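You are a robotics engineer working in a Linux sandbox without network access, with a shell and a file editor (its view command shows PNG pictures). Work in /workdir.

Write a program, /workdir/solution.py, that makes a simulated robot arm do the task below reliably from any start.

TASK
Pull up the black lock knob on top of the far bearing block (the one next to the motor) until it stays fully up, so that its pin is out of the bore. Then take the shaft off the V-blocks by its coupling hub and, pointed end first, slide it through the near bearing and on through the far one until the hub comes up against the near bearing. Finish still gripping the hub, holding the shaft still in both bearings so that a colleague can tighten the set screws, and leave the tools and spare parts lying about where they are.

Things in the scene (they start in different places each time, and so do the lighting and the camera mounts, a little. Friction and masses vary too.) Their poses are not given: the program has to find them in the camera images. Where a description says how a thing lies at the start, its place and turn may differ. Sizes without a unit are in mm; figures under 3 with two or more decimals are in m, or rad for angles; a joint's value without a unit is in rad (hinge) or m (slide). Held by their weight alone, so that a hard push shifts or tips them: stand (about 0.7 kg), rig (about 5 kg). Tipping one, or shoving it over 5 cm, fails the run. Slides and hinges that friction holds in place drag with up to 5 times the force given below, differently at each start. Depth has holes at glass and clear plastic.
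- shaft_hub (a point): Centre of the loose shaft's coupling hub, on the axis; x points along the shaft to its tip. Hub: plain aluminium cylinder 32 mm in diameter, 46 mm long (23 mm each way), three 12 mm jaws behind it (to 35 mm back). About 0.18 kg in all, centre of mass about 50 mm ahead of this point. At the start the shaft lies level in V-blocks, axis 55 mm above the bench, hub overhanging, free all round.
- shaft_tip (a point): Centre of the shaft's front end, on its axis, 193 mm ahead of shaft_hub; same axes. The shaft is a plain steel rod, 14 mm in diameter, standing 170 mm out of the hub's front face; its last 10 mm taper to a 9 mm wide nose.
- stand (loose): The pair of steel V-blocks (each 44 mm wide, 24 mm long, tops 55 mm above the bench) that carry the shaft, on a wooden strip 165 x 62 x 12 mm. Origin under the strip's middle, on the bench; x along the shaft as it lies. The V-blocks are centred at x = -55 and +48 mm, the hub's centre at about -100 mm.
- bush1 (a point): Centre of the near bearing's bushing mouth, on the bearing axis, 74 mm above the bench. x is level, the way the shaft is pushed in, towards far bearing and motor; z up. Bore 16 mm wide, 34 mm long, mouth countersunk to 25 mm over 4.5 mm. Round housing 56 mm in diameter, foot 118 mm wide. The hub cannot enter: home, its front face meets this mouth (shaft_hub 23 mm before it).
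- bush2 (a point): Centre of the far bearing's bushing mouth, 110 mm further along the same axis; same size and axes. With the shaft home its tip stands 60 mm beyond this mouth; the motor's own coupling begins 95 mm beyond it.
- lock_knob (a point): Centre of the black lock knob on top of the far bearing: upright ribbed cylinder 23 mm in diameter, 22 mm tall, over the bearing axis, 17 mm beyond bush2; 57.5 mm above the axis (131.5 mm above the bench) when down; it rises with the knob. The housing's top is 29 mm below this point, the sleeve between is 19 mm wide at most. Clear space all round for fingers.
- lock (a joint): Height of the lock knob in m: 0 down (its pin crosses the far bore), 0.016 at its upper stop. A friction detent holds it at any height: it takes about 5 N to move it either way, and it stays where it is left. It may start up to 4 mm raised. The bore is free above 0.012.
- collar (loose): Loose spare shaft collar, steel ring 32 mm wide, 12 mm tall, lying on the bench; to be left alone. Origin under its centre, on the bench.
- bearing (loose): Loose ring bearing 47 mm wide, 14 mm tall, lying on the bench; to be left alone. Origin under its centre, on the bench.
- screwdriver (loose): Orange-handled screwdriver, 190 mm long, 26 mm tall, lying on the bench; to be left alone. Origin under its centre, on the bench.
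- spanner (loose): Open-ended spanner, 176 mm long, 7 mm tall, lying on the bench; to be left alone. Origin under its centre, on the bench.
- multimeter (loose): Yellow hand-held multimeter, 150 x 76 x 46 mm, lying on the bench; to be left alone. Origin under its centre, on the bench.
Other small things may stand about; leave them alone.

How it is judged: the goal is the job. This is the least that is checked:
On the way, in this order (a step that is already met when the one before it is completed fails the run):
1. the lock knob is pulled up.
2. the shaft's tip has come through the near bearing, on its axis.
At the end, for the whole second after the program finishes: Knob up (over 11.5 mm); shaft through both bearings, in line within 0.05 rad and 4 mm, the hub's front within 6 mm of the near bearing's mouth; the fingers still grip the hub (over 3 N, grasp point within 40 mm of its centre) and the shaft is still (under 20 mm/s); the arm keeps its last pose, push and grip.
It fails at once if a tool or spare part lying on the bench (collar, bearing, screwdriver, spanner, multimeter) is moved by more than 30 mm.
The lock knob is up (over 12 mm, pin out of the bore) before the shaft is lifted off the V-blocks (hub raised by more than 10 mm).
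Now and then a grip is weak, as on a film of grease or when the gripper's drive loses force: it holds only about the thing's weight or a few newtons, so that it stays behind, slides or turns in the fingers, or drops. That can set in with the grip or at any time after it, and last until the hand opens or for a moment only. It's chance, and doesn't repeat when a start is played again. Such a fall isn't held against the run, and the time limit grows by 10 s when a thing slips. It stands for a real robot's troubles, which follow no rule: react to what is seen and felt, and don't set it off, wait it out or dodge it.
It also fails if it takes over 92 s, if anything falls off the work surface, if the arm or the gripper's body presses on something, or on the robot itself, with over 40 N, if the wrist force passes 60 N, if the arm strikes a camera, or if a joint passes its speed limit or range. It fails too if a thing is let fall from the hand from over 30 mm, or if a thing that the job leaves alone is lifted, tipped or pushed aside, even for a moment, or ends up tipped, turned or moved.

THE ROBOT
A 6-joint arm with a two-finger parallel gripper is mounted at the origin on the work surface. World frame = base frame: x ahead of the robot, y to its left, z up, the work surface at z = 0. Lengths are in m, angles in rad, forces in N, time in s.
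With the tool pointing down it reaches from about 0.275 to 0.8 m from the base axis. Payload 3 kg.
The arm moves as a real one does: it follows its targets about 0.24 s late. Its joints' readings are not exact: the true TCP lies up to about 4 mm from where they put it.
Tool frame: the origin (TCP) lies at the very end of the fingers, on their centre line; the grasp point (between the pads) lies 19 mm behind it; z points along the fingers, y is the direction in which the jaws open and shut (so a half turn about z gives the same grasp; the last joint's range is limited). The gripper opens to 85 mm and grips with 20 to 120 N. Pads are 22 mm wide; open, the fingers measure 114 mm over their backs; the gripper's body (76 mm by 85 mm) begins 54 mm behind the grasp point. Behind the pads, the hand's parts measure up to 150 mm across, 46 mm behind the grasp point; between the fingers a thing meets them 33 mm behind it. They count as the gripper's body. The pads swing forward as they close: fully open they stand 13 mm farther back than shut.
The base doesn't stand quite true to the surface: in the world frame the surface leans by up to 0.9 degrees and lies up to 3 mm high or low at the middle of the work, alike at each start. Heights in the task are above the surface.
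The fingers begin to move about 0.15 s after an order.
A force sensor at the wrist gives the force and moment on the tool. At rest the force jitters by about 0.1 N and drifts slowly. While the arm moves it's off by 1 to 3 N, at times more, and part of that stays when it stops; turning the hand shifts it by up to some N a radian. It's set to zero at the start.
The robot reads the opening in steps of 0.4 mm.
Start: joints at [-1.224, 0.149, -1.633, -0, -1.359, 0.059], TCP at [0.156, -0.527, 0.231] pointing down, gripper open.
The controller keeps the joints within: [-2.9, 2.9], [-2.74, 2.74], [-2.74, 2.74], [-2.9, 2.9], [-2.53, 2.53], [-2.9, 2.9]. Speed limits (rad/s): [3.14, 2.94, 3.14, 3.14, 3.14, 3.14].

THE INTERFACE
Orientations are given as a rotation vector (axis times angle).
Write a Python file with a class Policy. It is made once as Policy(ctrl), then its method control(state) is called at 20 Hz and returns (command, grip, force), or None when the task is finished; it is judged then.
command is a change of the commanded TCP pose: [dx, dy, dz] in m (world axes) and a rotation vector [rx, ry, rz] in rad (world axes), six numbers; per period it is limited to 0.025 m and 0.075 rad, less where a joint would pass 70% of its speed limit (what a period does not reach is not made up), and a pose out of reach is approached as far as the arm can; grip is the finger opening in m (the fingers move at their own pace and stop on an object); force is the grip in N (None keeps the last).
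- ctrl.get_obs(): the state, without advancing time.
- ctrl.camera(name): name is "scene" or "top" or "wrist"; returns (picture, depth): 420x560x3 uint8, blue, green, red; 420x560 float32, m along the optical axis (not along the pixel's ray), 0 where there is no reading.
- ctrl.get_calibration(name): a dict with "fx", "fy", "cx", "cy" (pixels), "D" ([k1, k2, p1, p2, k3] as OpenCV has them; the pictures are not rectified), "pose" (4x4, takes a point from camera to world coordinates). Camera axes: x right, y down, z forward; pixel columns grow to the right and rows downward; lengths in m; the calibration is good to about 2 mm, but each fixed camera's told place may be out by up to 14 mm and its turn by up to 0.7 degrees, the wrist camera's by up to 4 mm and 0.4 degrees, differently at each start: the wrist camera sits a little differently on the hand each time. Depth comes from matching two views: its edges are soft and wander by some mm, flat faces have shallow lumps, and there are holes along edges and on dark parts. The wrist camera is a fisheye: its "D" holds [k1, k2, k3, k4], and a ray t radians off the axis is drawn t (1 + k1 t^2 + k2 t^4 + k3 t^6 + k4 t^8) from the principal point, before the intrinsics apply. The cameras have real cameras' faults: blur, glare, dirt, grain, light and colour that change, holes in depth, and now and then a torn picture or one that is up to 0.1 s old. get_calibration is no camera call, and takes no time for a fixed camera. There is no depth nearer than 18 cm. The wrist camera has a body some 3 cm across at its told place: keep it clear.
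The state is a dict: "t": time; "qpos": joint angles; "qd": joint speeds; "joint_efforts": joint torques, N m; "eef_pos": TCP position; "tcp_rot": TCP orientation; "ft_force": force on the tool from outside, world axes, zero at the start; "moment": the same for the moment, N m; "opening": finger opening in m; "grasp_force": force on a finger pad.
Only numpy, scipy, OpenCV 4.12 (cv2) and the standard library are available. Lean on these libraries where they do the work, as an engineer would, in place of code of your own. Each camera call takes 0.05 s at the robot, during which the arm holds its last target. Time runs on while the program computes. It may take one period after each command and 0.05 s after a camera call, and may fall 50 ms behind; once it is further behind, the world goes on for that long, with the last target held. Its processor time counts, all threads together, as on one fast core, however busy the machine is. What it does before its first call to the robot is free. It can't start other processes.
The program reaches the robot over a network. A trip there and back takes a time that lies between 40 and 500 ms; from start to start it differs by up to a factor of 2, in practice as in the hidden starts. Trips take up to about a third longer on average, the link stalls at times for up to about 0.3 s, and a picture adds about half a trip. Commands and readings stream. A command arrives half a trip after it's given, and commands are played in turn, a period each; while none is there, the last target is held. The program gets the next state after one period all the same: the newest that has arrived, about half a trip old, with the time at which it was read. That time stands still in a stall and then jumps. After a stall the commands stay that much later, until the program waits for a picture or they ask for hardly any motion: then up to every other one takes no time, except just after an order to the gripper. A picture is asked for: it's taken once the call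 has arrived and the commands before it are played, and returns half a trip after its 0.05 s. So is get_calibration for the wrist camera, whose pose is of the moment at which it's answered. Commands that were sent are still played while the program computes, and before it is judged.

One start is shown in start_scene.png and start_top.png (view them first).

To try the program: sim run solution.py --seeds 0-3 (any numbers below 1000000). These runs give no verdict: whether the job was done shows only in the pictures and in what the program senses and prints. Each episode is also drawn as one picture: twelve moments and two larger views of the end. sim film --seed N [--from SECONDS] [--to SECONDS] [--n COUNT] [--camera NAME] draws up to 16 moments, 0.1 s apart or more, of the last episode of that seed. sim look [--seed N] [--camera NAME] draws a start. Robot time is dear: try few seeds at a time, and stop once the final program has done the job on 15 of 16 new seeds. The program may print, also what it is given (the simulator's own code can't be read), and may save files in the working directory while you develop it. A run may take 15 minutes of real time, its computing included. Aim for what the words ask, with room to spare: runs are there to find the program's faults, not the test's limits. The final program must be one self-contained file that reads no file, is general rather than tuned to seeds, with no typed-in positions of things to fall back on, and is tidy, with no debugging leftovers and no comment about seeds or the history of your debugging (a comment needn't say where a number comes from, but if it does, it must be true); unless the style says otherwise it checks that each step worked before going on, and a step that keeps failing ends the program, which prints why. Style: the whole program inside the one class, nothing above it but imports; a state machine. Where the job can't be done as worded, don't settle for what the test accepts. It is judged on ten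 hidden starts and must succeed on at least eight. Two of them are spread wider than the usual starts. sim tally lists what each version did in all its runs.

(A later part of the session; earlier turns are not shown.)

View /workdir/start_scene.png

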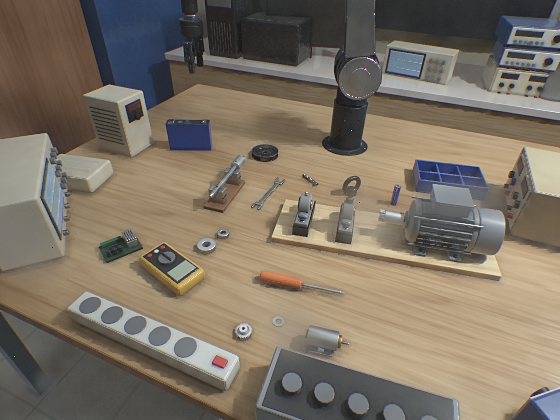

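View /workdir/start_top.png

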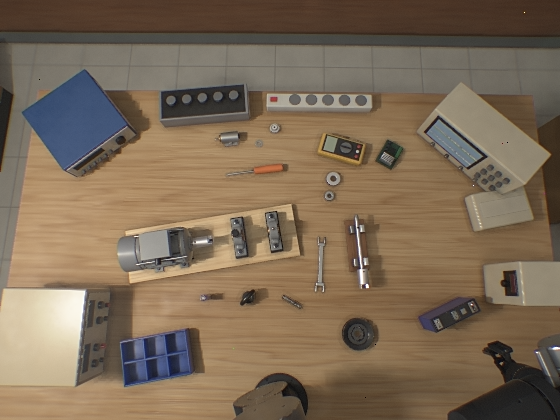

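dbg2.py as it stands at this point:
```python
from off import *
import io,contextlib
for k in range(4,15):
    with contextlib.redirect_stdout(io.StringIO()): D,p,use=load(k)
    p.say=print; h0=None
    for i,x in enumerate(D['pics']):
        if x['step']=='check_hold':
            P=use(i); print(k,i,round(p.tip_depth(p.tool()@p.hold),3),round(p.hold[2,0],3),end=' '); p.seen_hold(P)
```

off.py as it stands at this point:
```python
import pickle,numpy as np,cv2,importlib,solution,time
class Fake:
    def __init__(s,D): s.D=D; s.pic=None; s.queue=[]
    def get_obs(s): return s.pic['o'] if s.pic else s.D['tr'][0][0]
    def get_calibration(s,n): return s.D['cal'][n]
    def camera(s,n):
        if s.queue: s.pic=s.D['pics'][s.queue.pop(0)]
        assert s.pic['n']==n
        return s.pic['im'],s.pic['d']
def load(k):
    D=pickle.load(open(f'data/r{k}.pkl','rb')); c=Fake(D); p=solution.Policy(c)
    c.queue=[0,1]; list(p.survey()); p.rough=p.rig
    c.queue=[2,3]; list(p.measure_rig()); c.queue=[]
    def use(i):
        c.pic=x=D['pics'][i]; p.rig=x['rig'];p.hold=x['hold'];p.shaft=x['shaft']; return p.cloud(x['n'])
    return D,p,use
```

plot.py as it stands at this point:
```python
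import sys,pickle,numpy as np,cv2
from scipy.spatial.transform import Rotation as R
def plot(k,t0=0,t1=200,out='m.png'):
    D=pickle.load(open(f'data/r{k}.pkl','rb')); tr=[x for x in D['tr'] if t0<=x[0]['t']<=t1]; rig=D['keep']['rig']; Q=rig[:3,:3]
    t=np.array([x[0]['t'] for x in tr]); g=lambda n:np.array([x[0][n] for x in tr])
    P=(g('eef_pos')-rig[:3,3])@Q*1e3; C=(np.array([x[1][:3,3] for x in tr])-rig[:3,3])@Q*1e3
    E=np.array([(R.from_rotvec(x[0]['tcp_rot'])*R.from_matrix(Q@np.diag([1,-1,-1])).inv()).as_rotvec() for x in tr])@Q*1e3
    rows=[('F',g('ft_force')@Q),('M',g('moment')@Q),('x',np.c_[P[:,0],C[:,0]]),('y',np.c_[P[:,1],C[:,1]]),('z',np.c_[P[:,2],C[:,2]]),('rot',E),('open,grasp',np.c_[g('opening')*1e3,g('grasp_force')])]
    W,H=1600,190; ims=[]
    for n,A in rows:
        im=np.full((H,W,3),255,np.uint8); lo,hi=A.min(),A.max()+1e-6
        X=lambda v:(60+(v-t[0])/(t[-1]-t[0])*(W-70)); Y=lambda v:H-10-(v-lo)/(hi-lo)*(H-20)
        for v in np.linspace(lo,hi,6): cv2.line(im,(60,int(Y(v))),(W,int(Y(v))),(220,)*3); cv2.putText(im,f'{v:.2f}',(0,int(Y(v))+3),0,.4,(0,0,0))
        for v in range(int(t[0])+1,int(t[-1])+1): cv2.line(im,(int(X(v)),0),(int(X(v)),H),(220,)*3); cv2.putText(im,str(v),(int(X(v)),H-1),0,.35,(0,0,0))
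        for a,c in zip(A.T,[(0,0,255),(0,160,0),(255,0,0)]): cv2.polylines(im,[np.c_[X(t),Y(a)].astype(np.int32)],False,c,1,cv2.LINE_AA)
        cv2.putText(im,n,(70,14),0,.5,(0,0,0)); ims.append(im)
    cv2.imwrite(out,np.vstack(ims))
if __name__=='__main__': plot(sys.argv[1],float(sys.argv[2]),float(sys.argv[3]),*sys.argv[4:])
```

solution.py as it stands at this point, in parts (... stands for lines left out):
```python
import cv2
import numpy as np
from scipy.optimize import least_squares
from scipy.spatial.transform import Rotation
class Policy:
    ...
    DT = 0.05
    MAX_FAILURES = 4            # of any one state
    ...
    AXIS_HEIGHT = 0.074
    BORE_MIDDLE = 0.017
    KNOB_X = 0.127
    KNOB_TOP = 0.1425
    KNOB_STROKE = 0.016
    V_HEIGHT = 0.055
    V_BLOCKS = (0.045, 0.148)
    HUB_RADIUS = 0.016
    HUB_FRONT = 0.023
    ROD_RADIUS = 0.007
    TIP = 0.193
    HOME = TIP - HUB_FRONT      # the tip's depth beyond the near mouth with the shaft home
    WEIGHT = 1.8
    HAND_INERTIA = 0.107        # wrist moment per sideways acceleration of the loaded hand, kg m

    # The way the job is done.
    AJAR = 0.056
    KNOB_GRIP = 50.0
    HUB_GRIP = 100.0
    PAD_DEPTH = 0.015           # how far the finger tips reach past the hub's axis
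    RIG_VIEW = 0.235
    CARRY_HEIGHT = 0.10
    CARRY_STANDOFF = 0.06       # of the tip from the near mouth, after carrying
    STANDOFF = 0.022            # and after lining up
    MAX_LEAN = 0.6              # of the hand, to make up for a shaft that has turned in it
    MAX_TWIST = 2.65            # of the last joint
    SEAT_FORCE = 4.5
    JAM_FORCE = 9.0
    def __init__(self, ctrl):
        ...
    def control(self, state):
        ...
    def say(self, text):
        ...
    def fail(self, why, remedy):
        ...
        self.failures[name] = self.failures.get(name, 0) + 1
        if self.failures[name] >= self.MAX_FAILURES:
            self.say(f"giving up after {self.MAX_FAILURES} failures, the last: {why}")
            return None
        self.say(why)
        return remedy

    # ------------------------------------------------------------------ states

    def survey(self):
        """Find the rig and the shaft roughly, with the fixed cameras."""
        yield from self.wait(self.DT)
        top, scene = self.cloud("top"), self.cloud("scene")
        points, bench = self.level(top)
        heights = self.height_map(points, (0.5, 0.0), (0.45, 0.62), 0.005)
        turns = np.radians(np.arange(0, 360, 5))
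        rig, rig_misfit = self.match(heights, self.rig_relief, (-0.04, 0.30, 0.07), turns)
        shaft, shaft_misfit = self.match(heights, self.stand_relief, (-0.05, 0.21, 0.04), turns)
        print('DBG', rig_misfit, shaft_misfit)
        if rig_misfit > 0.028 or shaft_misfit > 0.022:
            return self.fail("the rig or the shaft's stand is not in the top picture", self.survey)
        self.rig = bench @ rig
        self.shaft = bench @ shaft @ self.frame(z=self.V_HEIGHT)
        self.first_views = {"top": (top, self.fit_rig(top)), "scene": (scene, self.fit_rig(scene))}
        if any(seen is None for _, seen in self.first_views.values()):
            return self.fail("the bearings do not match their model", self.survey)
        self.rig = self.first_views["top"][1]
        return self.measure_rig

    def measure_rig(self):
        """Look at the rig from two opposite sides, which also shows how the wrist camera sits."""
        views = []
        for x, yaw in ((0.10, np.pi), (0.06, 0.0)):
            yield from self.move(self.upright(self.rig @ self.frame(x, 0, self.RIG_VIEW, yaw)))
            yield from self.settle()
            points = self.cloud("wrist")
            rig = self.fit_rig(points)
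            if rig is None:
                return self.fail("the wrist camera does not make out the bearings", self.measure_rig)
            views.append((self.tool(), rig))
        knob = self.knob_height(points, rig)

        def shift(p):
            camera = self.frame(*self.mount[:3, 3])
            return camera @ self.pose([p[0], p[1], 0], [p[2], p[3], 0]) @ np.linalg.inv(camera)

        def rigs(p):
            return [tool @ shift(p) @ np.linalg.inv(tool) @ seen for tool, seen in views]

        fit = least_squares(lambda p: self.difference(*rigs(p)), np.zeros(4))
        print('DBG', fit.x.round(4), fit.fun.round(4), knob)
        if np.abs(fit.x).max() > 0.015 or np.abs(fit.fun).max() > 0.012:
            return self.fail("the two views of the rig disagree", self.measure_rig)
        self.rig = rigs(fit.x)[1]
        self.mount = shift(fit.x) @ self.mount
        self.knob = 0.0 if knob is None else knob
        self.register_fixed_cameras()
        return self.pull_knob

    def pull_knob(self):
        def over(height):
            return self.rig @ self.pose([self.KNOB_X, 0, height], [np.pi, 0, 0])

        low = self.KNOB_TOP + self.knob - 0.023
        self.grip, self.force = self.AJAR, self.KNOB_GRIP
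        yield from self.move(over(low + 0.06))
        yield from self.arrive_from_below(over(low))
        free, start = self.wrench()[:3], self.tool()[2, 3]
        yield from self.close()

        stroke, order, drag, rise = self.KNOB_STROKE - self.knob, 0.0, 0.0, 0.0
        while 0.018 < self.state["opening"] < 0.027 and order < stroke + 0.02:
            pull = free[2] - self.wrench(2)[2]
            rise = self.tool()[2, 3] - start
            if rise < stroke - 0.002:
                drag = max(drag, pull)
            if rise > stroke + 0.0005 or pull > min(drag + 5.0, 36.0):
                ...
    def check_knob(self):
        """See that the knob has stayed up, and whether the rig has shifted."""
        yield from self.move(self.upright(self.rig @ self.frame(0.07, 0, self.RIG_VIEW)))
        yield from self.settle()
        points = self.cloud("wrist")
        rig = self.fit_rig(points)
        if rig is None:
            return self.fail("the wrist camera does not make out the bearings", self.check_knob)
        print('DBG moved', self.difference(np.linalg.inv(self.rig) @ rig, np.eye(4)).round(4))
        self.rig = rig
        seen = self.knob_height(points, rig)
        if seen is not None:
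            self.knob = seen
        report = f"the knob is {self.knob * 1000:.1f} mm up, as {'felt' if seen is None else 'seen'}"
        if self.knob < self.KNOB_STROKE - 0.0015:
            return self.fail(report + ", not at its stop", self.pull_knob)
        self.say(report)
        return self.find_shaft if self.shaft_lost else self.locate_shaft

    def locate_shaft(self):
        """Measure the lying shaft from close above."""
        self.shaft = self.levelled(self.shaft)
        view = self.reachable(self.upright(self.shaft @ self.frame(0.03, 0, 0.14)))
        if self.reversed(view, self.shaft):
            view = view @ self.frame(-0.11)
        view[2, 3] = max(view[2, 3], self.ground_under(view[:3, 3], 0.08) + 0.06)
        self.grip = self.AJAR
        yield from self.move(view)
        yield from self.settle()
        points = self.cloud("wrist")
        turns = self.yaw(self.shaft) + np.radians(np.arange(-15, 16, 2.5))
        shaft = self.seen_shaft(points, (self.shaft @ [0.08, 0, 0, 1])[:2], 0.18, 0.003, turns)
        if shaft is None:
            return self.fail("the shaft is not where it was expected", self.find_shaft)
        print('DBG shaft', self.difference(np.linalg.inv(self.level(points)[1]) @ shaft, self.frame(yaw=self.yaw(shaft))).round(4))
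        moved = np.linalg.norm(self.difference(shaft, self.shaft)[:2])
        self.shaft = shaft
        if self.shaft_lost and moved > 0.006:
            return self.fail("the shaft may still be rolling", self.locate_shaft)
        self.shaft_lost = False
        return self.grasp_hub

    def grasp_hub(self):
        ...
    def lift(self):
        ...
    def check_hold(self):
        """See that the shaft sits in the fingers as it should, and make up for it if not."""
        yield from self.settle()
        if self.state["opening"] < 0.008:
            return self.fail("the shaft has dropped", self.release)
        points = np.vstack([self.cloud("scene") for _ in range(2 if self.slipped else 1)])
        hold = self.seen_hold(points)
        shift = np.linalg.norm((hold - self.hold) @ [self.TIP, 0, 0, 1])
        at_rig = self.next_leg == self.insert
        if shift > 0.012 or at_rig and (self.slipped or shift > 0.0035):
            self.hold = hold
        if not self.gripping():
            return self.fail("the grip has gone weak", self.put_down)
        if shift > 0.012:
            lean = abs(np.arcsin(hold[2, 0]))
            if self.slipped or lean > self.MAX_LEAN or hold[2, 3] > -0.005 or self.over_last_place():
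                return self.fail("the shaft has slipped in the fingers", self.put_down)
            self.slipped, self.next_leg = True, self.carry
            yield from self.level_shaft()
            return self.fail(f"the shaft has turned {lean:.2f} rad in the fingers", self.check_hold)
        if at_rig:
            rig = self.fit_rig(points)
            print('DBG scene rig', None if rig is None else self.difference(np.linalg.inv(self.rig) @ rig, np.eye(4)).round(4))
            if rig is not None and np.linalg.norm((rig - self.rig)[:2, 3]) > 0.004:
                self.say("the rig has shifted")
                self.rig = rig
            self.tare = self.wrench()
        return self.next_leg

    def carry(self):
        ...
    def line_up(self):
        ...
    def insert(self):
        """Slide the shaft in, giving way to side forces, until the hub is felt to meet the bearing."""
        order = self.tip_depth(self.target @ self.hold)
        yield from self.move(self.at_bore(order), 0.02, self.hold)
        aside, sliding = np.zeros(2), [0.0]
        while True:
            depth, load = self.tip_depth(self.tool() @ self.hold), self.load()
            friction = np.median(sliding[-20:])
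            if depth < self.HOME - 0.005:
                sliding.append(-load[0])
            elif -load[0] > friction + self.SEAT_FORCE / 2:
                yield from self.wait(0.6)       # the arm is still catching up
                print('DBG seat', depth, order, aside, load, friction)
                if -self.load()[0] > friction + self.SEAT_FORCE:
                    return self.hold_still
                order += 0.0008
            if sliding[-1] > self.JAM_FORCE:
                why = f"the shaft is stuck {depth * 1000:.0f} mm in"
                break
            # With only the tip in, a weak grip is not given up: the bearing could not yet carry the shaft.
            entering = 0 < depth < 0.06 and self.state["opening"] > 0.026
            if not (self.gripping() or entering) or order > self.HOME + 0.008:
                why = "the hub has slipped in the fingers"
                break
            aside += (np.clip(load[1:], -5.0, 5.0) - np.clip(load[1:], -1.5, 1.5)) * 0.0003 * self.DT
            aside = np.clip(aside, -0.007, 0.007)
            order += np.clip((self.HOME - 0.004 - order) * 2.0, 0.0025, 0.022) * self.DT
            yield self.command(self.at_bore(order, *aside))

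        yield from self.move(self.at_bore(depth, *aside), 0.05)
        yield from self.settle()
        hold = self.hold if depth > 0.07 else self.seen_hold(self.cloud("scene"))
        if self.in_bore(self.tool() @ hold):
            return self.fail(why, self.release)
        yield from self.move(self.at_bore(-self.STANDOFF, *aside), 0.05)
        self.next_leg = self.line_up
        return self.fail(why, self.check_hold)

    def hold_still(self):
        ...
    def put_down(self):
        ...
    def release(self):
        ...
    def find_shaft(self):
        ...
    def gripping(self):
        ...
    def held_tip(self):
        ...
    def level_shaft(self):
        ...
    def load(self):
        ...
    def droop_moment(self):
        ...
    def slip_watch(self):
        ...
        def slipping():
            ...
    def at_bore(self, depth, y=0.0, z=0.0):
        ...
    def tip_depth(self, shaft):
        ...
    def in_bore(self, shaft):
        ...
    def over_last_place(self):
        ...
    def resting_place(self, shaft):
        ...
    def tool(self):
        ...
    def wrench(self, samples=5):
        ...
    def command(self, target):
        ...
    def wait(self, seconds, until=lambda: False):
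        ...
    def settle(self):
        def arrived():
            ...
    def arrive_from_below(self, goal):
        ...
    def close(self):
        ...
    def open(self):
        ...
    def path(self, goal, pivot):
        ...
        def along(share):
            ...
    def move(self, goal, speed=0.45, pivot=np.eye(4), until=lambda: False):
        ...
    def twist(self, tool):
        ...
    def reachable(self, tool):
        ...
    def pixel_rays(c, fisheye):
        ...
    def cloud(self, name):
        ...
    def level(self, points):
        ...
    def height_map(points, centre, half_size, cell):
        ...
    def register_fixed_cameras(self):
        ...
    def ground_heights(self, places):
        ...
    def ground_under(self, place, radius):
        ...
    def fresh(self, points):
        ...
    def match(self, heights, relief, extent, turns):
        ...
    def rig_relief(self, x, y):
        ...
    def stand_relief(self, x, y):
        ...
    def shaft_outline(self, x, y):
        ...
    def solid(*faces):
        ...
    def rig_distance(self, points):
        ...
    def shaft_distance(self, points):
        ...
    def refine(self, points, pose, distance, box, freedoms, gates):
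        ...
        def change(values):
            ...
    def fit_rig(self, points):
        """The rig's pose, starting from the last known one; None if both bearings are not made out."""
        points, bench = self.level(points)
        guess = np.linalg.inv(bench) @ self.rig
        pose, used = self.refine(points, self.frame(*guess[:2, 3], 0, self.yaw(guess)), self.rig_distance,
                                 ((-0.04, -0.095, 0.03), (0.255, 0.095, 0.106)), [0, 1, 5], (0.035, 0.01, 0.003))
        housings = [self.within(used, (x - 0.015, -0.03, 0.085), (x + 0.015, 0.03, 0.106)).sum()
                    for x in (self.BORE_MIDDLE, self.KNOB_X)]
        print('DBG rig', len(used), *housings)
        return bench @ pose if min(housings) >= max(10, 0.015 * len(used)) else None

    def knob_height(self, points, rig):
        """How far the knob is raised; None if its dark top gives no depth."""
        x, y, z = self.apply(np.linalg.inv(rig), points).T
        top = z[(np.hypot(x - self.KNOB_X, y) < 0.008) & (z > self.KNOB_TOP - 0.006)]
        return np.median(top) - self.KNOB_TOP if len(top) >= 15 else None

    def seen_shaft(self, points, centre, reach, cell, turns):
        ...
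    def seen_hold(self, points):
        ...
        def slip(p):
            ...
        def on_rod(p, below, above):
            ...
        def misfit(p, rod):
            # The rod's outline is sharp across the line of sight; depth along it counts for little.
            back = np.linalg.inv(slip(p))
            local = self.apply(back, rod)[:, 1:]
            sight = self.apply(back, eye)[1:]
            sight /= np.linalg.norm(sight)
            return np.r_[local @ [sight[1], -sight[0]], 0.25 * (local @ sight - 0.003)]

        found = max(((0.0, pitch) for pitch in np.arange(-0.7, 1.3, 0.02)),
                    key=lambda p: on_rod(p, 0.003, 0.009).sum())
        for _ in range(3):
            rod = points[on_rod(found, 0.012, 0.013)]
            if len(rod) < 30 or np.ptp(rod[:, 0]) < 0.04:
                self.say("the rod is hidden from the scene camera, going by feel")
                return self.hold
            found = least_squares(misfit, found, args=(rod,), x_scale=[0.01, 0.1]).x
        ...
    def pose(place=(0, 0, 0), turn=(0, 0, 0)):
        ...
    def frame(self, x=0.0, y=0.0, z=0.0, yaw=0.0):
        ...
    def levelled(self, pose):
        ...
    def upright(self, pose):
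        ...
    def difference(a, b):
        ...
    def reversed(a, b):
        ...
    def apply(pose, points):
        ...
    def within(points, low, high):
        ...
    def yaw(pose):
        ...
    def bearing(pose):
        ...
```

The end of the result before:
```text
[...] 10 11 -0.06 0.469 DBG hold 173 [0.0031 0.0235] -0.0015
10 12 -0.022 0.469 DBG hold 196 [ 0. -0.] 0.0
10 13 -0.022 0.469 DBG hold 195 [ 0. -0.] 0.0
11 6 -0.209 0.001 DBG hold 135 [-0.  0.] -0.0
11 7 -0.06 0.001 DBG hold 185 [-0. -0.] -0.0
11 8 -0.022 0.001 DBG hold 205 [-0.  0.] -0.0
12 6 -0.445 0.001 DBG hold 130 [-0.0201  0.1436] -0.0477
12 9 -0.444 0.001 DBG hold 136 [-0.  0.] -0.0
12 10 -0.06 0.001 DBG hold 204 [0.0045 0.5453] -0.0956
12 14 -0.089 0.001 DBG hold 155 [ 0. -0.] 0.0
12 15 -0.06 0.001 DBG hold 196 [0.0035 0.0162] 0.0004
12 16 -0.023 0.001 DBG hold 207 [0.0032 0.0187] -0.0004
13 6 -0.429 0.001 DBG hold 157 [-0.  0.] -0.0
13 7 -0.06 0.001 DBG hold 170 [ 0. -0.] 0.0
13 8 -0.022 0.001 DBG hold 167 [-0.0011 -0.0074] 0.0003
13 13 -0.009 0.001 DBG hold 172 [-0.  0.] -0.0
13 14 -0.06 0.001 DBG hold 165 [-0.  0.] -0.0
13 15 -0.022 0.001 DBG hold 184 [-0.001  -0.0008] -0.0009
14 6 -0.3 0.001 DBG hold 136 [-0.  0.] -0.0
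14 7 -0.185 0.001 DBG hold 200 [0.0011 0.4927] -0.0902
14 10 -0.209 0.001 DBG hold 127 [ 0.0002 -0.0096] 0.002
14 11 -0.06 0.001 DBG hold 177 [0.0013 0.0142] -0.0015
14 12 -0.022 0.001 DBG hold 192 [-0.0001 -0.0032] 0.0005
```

```bash
cd /workdir; python3 - <<'E'
s=open('solution.py').read()
s=s.replace("found = least_squares(misfit, found, args=(rod,), x_scale=[0.01, 0.1]).x","found = found + least_squares(lambda step: misfit(found + step, rod), np.zeros(2)).x")
open('solution.py','w').write(s)
E
python3 dbg2.py
```

```text
4 6 -0.541 0.001 DBG hold 122 [0.0007 0.0104] -0.0013
4 7 -0.023 0.001 DBG hold 170 [0.0002 0.0038] -0.0005
5 6 -0.282 0.001 DBG hold 103 [-0.0036 -0.0016] -0.0033
5 7 -0.022 0.001 DBG hold 266 [-0.0009 -0.0053] 0.0001
6 6 -0.404 0.001 DBG hold 128 [0.0002 0.0099] -0.0017
6 11 -0.321 -0.0 DBG hold 67 [0.0019 0.0147] -0.0009
6 12 -0.175 -0.0 DBG hold 81 [-0.0001 -0.0114] 0.0021
6 13 -0.038 -0.0 DBG hold 178 [0.0014 0.0055] 0.0003
6 14 -0.022 -0.0 DBG hold 189 [0.0019 0.0171] -0.0014
7 6 -0.317 0.001 DBG hold 158 [-0.001   0.0037] -0.0017
7 7 -0.172 0.001 DBG hold 108 [0.0015 0.0084] -0.0001
7 8 -0.022 0.001 DBG hold 182 [0.0021 0.0257] -0.0029
8 6 -0.405 0.001 DBG hold 133 [-0.0046 -0.0061] -0.0034
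8 7 -0.03 0.001 DBG hold 182 [0.0021 0.4311] -0.0786
8 8 -0.029 0.408 DBG hold 192 [0.0046 0.2812] -0.049
9 6 -0.33 0.001 DBG hold 156 [-0.0008  0.0116] -0.0031
9 7 -0.022 0.001 DBG hold 179 [0.0003 0.0089] -0.0014
10 6 -0.405 0.001 DBG hold 130 [-0.0038 -0.0037] -0.003
10 7 -0.06 0.001 DBG hold 196 [-0.0063  0.4858] -0.0964
10 8 -0.088 0.469 DBG hold 170 [0.0039 0.0279] -0.0015
10 9 -0.088 0.469 DBG hold 179 [0.0021 0.0133] -0.0005
10 10 -0.06 0.469 DBG hold 187 [0.0038 0.0318] -0.0024
10 11 -0.06 0.469 DBG hold 173 [0.0031 0.0235] -0.0015
10 12 -0.022 0.469 DBG hold 194 [0.0025 0.0141] -0.0002
10 13 -0.022 0.469 DBG hold 195 [0.003  0.0202] -0.0009
11 6 -0.209 0.001 DBG hold 138 [-0.0033  0.0012] -0.0035
11 7 -0.06 0.001 DBG hold 185 [-0.0024 -0.0198] 0.0014
11 8 -0.022 0.001 DBG hold 205 [-0.0021 -0.0121] 0.0002
12 6 -0.445 0.001 DBG hold 130 [-0.0201  0.1436] -0.0477
12 9 -0.444 0.001 DBG hold 137 [-0.0053 -0.0145] -0.0025
12 10 -0.06 0.001 DBG hold 204 [0.0045 0.5453] -0.0956
12 14 -0.089 0.001 DBG hold 154 [0.0042 0.0127] 0.0018
12 15 -0.06 0.001 DBG hold 196 [0.0035 0.0162] 0.0004
12 16 -0.023 0.001 DBG hold 207 [0.0032 0.0187] -0.0004
13 6 -0.429 0.001 DBG hold 158 [0.001  0.0121] -0.0014
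13 7 -0.06 0.001 DBG hold 170 [ 0.0004 -0.0018] 0.0007
13 8 -0.022 0.001 DBG hold 167 [-0.0011 -0.0074] 0.0003
13 13 -0.009 0.001 DBG hold 173 [-0.0033 -0.0241] 0.0014
13 14 -0.06 0.001 DBG hold 165 [-0.0003 -0.0016] 0.0
13 15 -0.022 0.001 DBG hold 184 [-0.001  -0.0008] -0.0009
14 6 -0.3 0.001 DBG hold 138 [-0.0028 -0.0076] -0.0013
14 7 -0.185 0.001 DBG hold 200 [0.0011 0.4927] -0.0902
14 10 -0.209 0.001 DBG hold 127 [ 0.0002 -0.0096] 0.002
14 11 -0.06 0.001 DBG hold 177 [0.0013 0.0142] -0.0015
14 12 -0.022 0.001 DBG hold 192 [-0.0001 -0.0032] 0.0005
```

```bash
cd /workdir; python3 - <<'E'
s=open('solution.py').read()
def rep(a,b):
    global s
    assert s.count(a)==1,a; s=s.replace(a,b)
rep('''        shift = np.linalg.norm((hold - self.hold) @ [self.TIP, 0, 0, 1])
        at_rig = self.next_leg == self.insert
        if shift > 0.012 or at_rig and (self.slipped or shift > 0.0035):
            self.hold = hold
''','''        turned = np.linalg.norm((hold - self.hold) @ [self.TIP, 0, 0, 1]) > 0.008
        at_rig = self.next_leg == self.insert
        if turned or at_rig and self.slipped:       # an undisturbed grasp is better known than this view
            self.hold = hold
''')
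rep("        if shift > 0.012:\n","        if turned:\n")
rep("HUB_GRIP = 100.0","HUB_GRIP = 65.0")
rep("aside, sliding = np.zeros(2), [0.0]","aside, sliding, slipping = np.zeros(2), [0.0], self.slip_watch()")
rep('''            if not (self.gripping() or entering) or order > self.HOME + 0.008:''','''            if not (self.gripping() or entering) or depth < 0 and slipping() or order > self.HOME + 0.008:''')
open('solution.py','w').write(s)
E
cat > stats.py <<'E'
import pickle,numpy as np,sys
np.set_printoptions(linewidth=200,suppress=True,precision=1)
for k in range(int(sys.argv[1]),int(sys.argv[2])+1):
    D=pickle.load(open(f'data/r{k}.pkl','rb')); tr=D['tr']; Q=D['keep']['rig'][:3,:3]; o=[k]
    for st in ('pull_knob','grasp_hub','insert'):
        F=np.array([x[0]['ft_force'] for x in tr if x[3]==st])@Q; F-=F[0]
        o+=[st,F.min(0),F.max(0)]
        if st=='pull_knob': o+=['med',np.median(F[F[:,2]<-4],axis=0)]
    print(*o)
E
python3 stats.py 6 14; python3 plot.py 14 10 18 m.png
```

View /workdir/m.png

```text
6 pull_knob [ -1.5  -1.  -26.4] [4.4 5.8 1.4] med [  2.9   4.  -12.5] grasp_hub [-1.2 -1.5 -1.3] [5.2 1.1 4.2] insert [-9.5 -0.6 -3.4] [0.4 2.5 0.4]
7 pull_knob [ -2.1  -0.8 -10.6] [3.1 4.4 1.3] med [-1.4  3.1 -5.2] grasp_hub [-0.8 -1.  -0.9] [0.7 1.7 3.6] insert [-9.  -0.6 -0.7] [0.3 0.5 1. ]
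Traceback (most recent call last):
  File "/workdir/stats.py", line 6, in <module>
    F=np.array([x[0]['ft_force'] for x in tr if x[3]==st])@Q; F-=F[0]
      ~~~~~~~~~~~~~~~~~~~~~~~~~~~~~~~~~~~~~~~~~~~~~~~~~~~~^~
ValueError: matmul: Input operand 1 has a mismatch in its core dimension 0, with gufunc signature (n?,k),(k,m?)->(n?,m?) (size 3 is different from 0)
```

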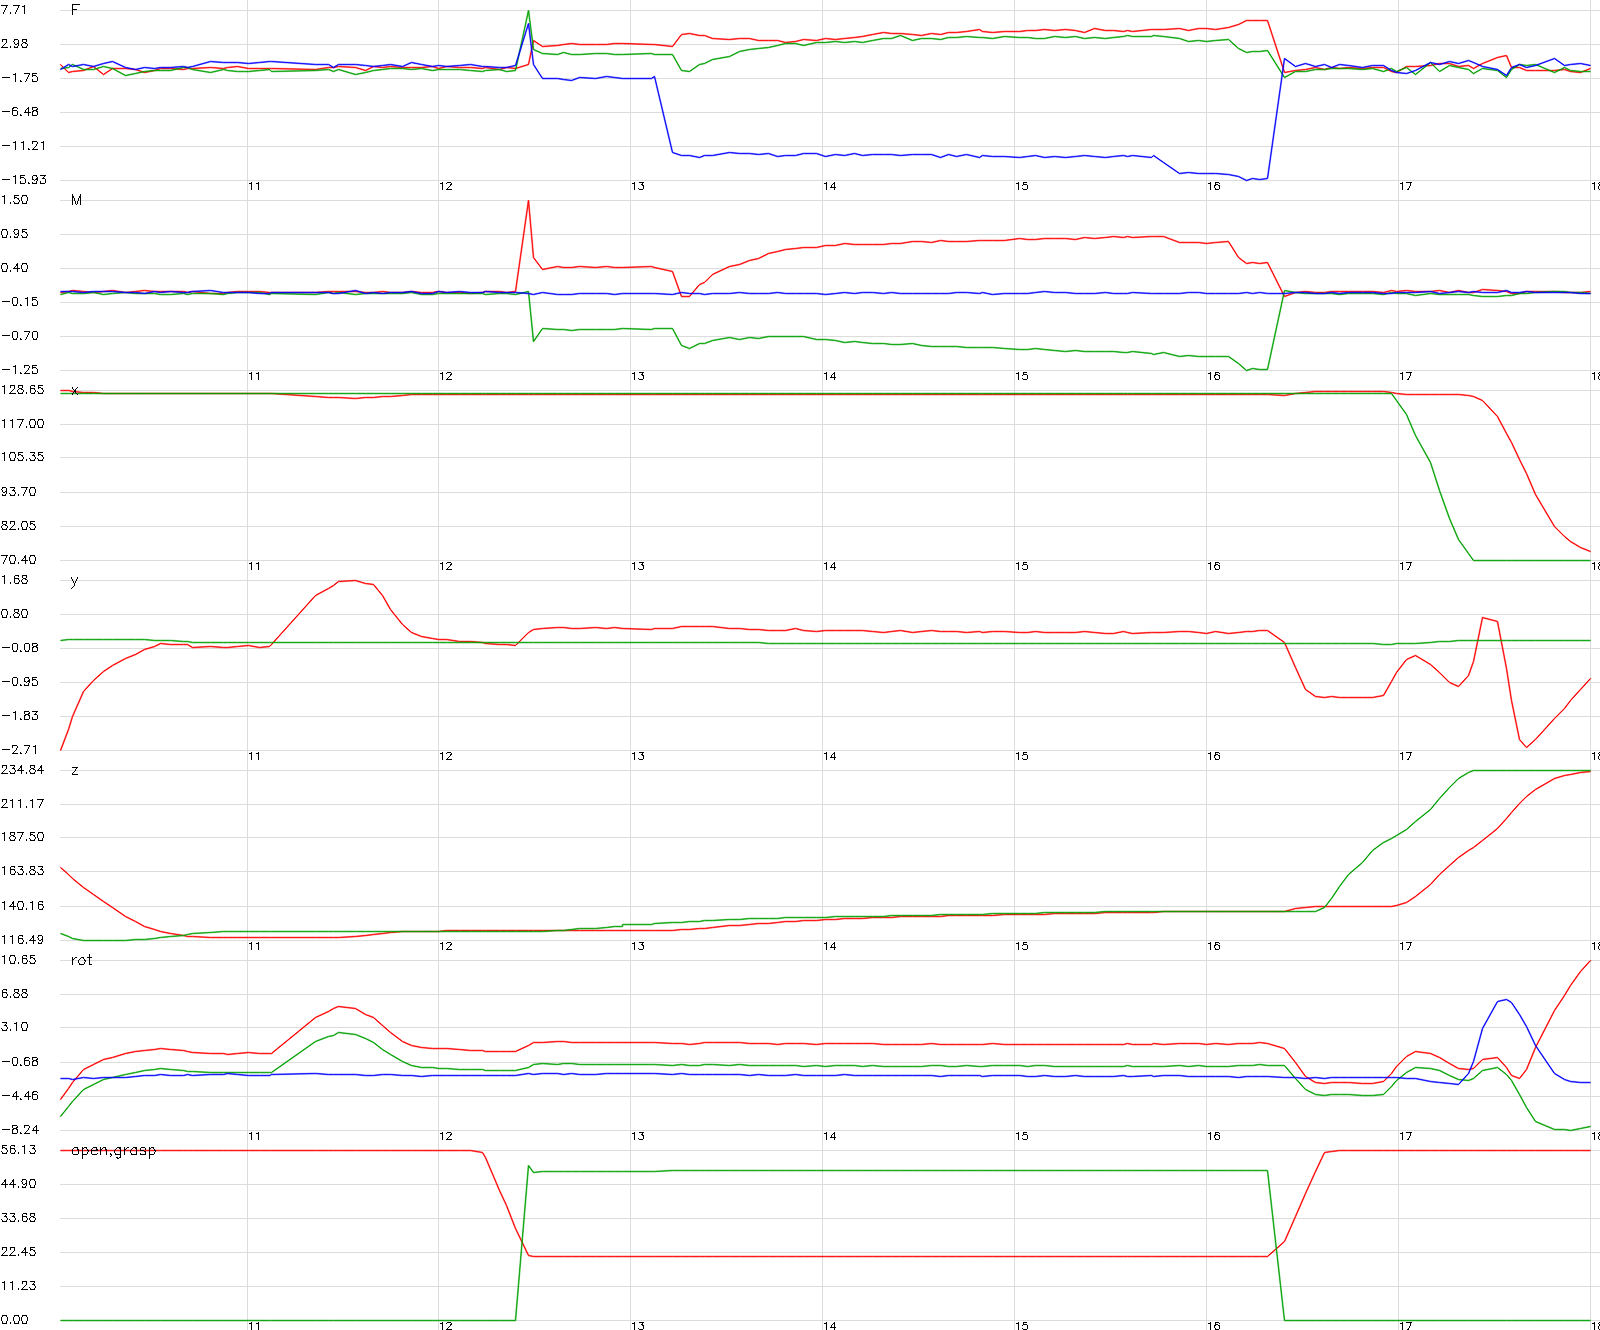

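```bash
cd /workdir; python3 - <<'E'
s=open('solution.py').read()
def rep(a,b):
    global s
    assert s.count(a)==1,a; s=s.replace(a,b)
def between(a,b,new):
    global s
    i=s.index(a); j=s.index(b,i); s=s[:i]+new+s[j:]
between("        housings = [","    def knob_height",'''        blocks = [(np.abs(used[:, 0] - x) < 0.024).sum() for x in (self.BORE_MIDDLE, self.KNOB_X)]
        print('DBG rig', len(used), *blocks)
        return bench @ pose if min(blocks) >= max(60, 0.1 * len(used)) else None

''')
rep("if rise < stroke - 0.002:","if rise < max(stroke - 0.002, 0.0005):")
rep("rise > stroke + 0.0005 or","rise > stroke + 0.0003 or")
rep("self.frame(x, 0, self.RIG_VIEW, yaw)","self.frame(x, self.sidestep(), self.RIG_VIEW, yaw)")
rep("self.frame(0.07, 0, self.RIG_VIEW)","self.frame(0.07, self.sidestep(), self.RIG_VIEW)")
rep("self.frame(0.03, 0, 0.14)","self.frame(0.03, self.sidestep(), 0.14)")
rep("rig_misfit > 0.028 or shaft_misfit > 0.022","rig_misfit > 0.032 or shaft_misfit > 0.025")
rep('''    # ------------------------------------------------------------------ states
''','''    def sidestep(self):
        """How far aside to look from after a failure, as glare and depth holes move with the viewpoint."""
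        return (0.0, 0.025, -0.025)[self.failures.get(self.step.__name__, 0) % 3]

    # ------------------------------------------------------------------ states
''')
open('solution.py','w').write(s)
E
cat > dbg3.py <<'E'
from off import *
for k in (4,5,6,7,9,10,11,12,13,14):
    D,p,use=load(k); p2=solution.Policy(Fake(D)); p2.ctrl.queue=[0]
    P,b=p2.level(p2.cloud('top')); H=p2.height_map(P,(.5,0),(.45,.62),.005)
    o=[]
    for rel,ext in ((p.rig_relief,(-.04,.3,.07)),(p.stand_relief,(-.05,.21,.04))):
        T,m=p.match(H,rel,ext,np.radians(np.arange(0,360,5)))
        T2,m2=p.match(H,rel,ext,p.yaw(T)+np.radians(np.arange(30,331,5)))
        o+=[T[:2,3].round(2),round(p.yaw(T),2),round(float(m),4),round(float(m2),4),round(p.yaw(T2)-p.yaw(T),1)]
    print('M',k,*o)
E
python3 dbg3.py | grep -E "^M|DBG rig" | paste - - - - -
```

```text
DBG rig 937 421 428	DBG rig 1633 704 721	DBG rig 3984 1972 1691	DBG rig 4164 1882 1461	M 4 [0.57 0.07] 1.4 0.0146 0.0365 -3.0 [ 0.41 -0.34] -0.79 0.015 0.0209 3.1
DBG rig 866 402 357	DBG rig 1639 714 724	DBG rig 4667 2351 1902	DBG rig 4660 2101 1658	M 5 [0.61 0.09] 1.75 0.0143 0.0365 -3.1 [ 0.33 -0.25] 0.17 0.0158 0.0206 -3.1
DBG rig 876 410 384	DBG rig 1417 637 606	DBG rig 4308 2100 1816	DBG rig 4467 2016 1522	M 6 [0.55 0.01] 1.57 0.0153 0.0352 -3.1 [ 0.4 -0.3] -0.52 0.0156 0.0214 3.1
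DBG rig 914 414 421	DBG rig 1573 682 706	DBG rig 4726 2364 1985	DBG rig 4826 2196 1631	M 7 [0.53 0.07] 1.4 0.016 0.0366 -3.0 [ 0.45 -0.22] -0.26 0.0153 0.0205 3.1
DBG rig 977 440 434	DBG rig 1337 587 575	DBG rig 4523 2234 1888	DBG rig 4677 2116 1615	M 9 [0.47 0.07] 1.48 0.0156 0.0355 -3.1 [ 0.41 -0.2 ] -0.35 0.014 0.021 3.1
DBG rig 1051 468 464	DBG rig 1472 613 624	DBG rig 4547 2259 1954	DBG rig 4641 2123 1554	M 10 [0.5  0.19] 1.48 0.017 0.0372 -3.1 [ 0.38 -0.22] 0.0 0.0151 0.0207 3.1
DBG rig 938 414 424	DBG rig 1781 775 781	DBG rig 4426 2175 1853	DBG rig 4542 2064 1550	M 11 [0.57 0.03] 1.48 0.0149 0.0359 -3.1 [ 0.43 -0.22] 0.17 0.0152 0.02 -3.1
DBG rig 983 454 428	DBG rig 1493 627 659	DBG rig 4294 2085 1847	DBG rig 4484 2046 1529	M 12 [0.56 0.13] 1.66 0.0169 0.0368 -3.2 [ 0.46 -0.33] 0.09 0.0166 0.0214 -3.1
DBG rig 1028 462 460	DBG rig 1322 552 561	DBG rig 4431 2247 1854	DBG rig 4527 2064 1554	M 13 [0.45 0.21] 1.48 0.0166 0.0365 -3.1 [ 0.48 -0.22] -0.09 0.0149 0.0202 3.1
DBG rig 966 449 428	DBG rig 1614 696 686	DBG rig 4453 2196 1879	DBG rig 4525 2052 1553	M 14 [0.51 0.16] 1.4 0.0175 0.0372 -3.0 [ 0.51 -0.28] 0.61 0.015 0.0206 -3.1
```

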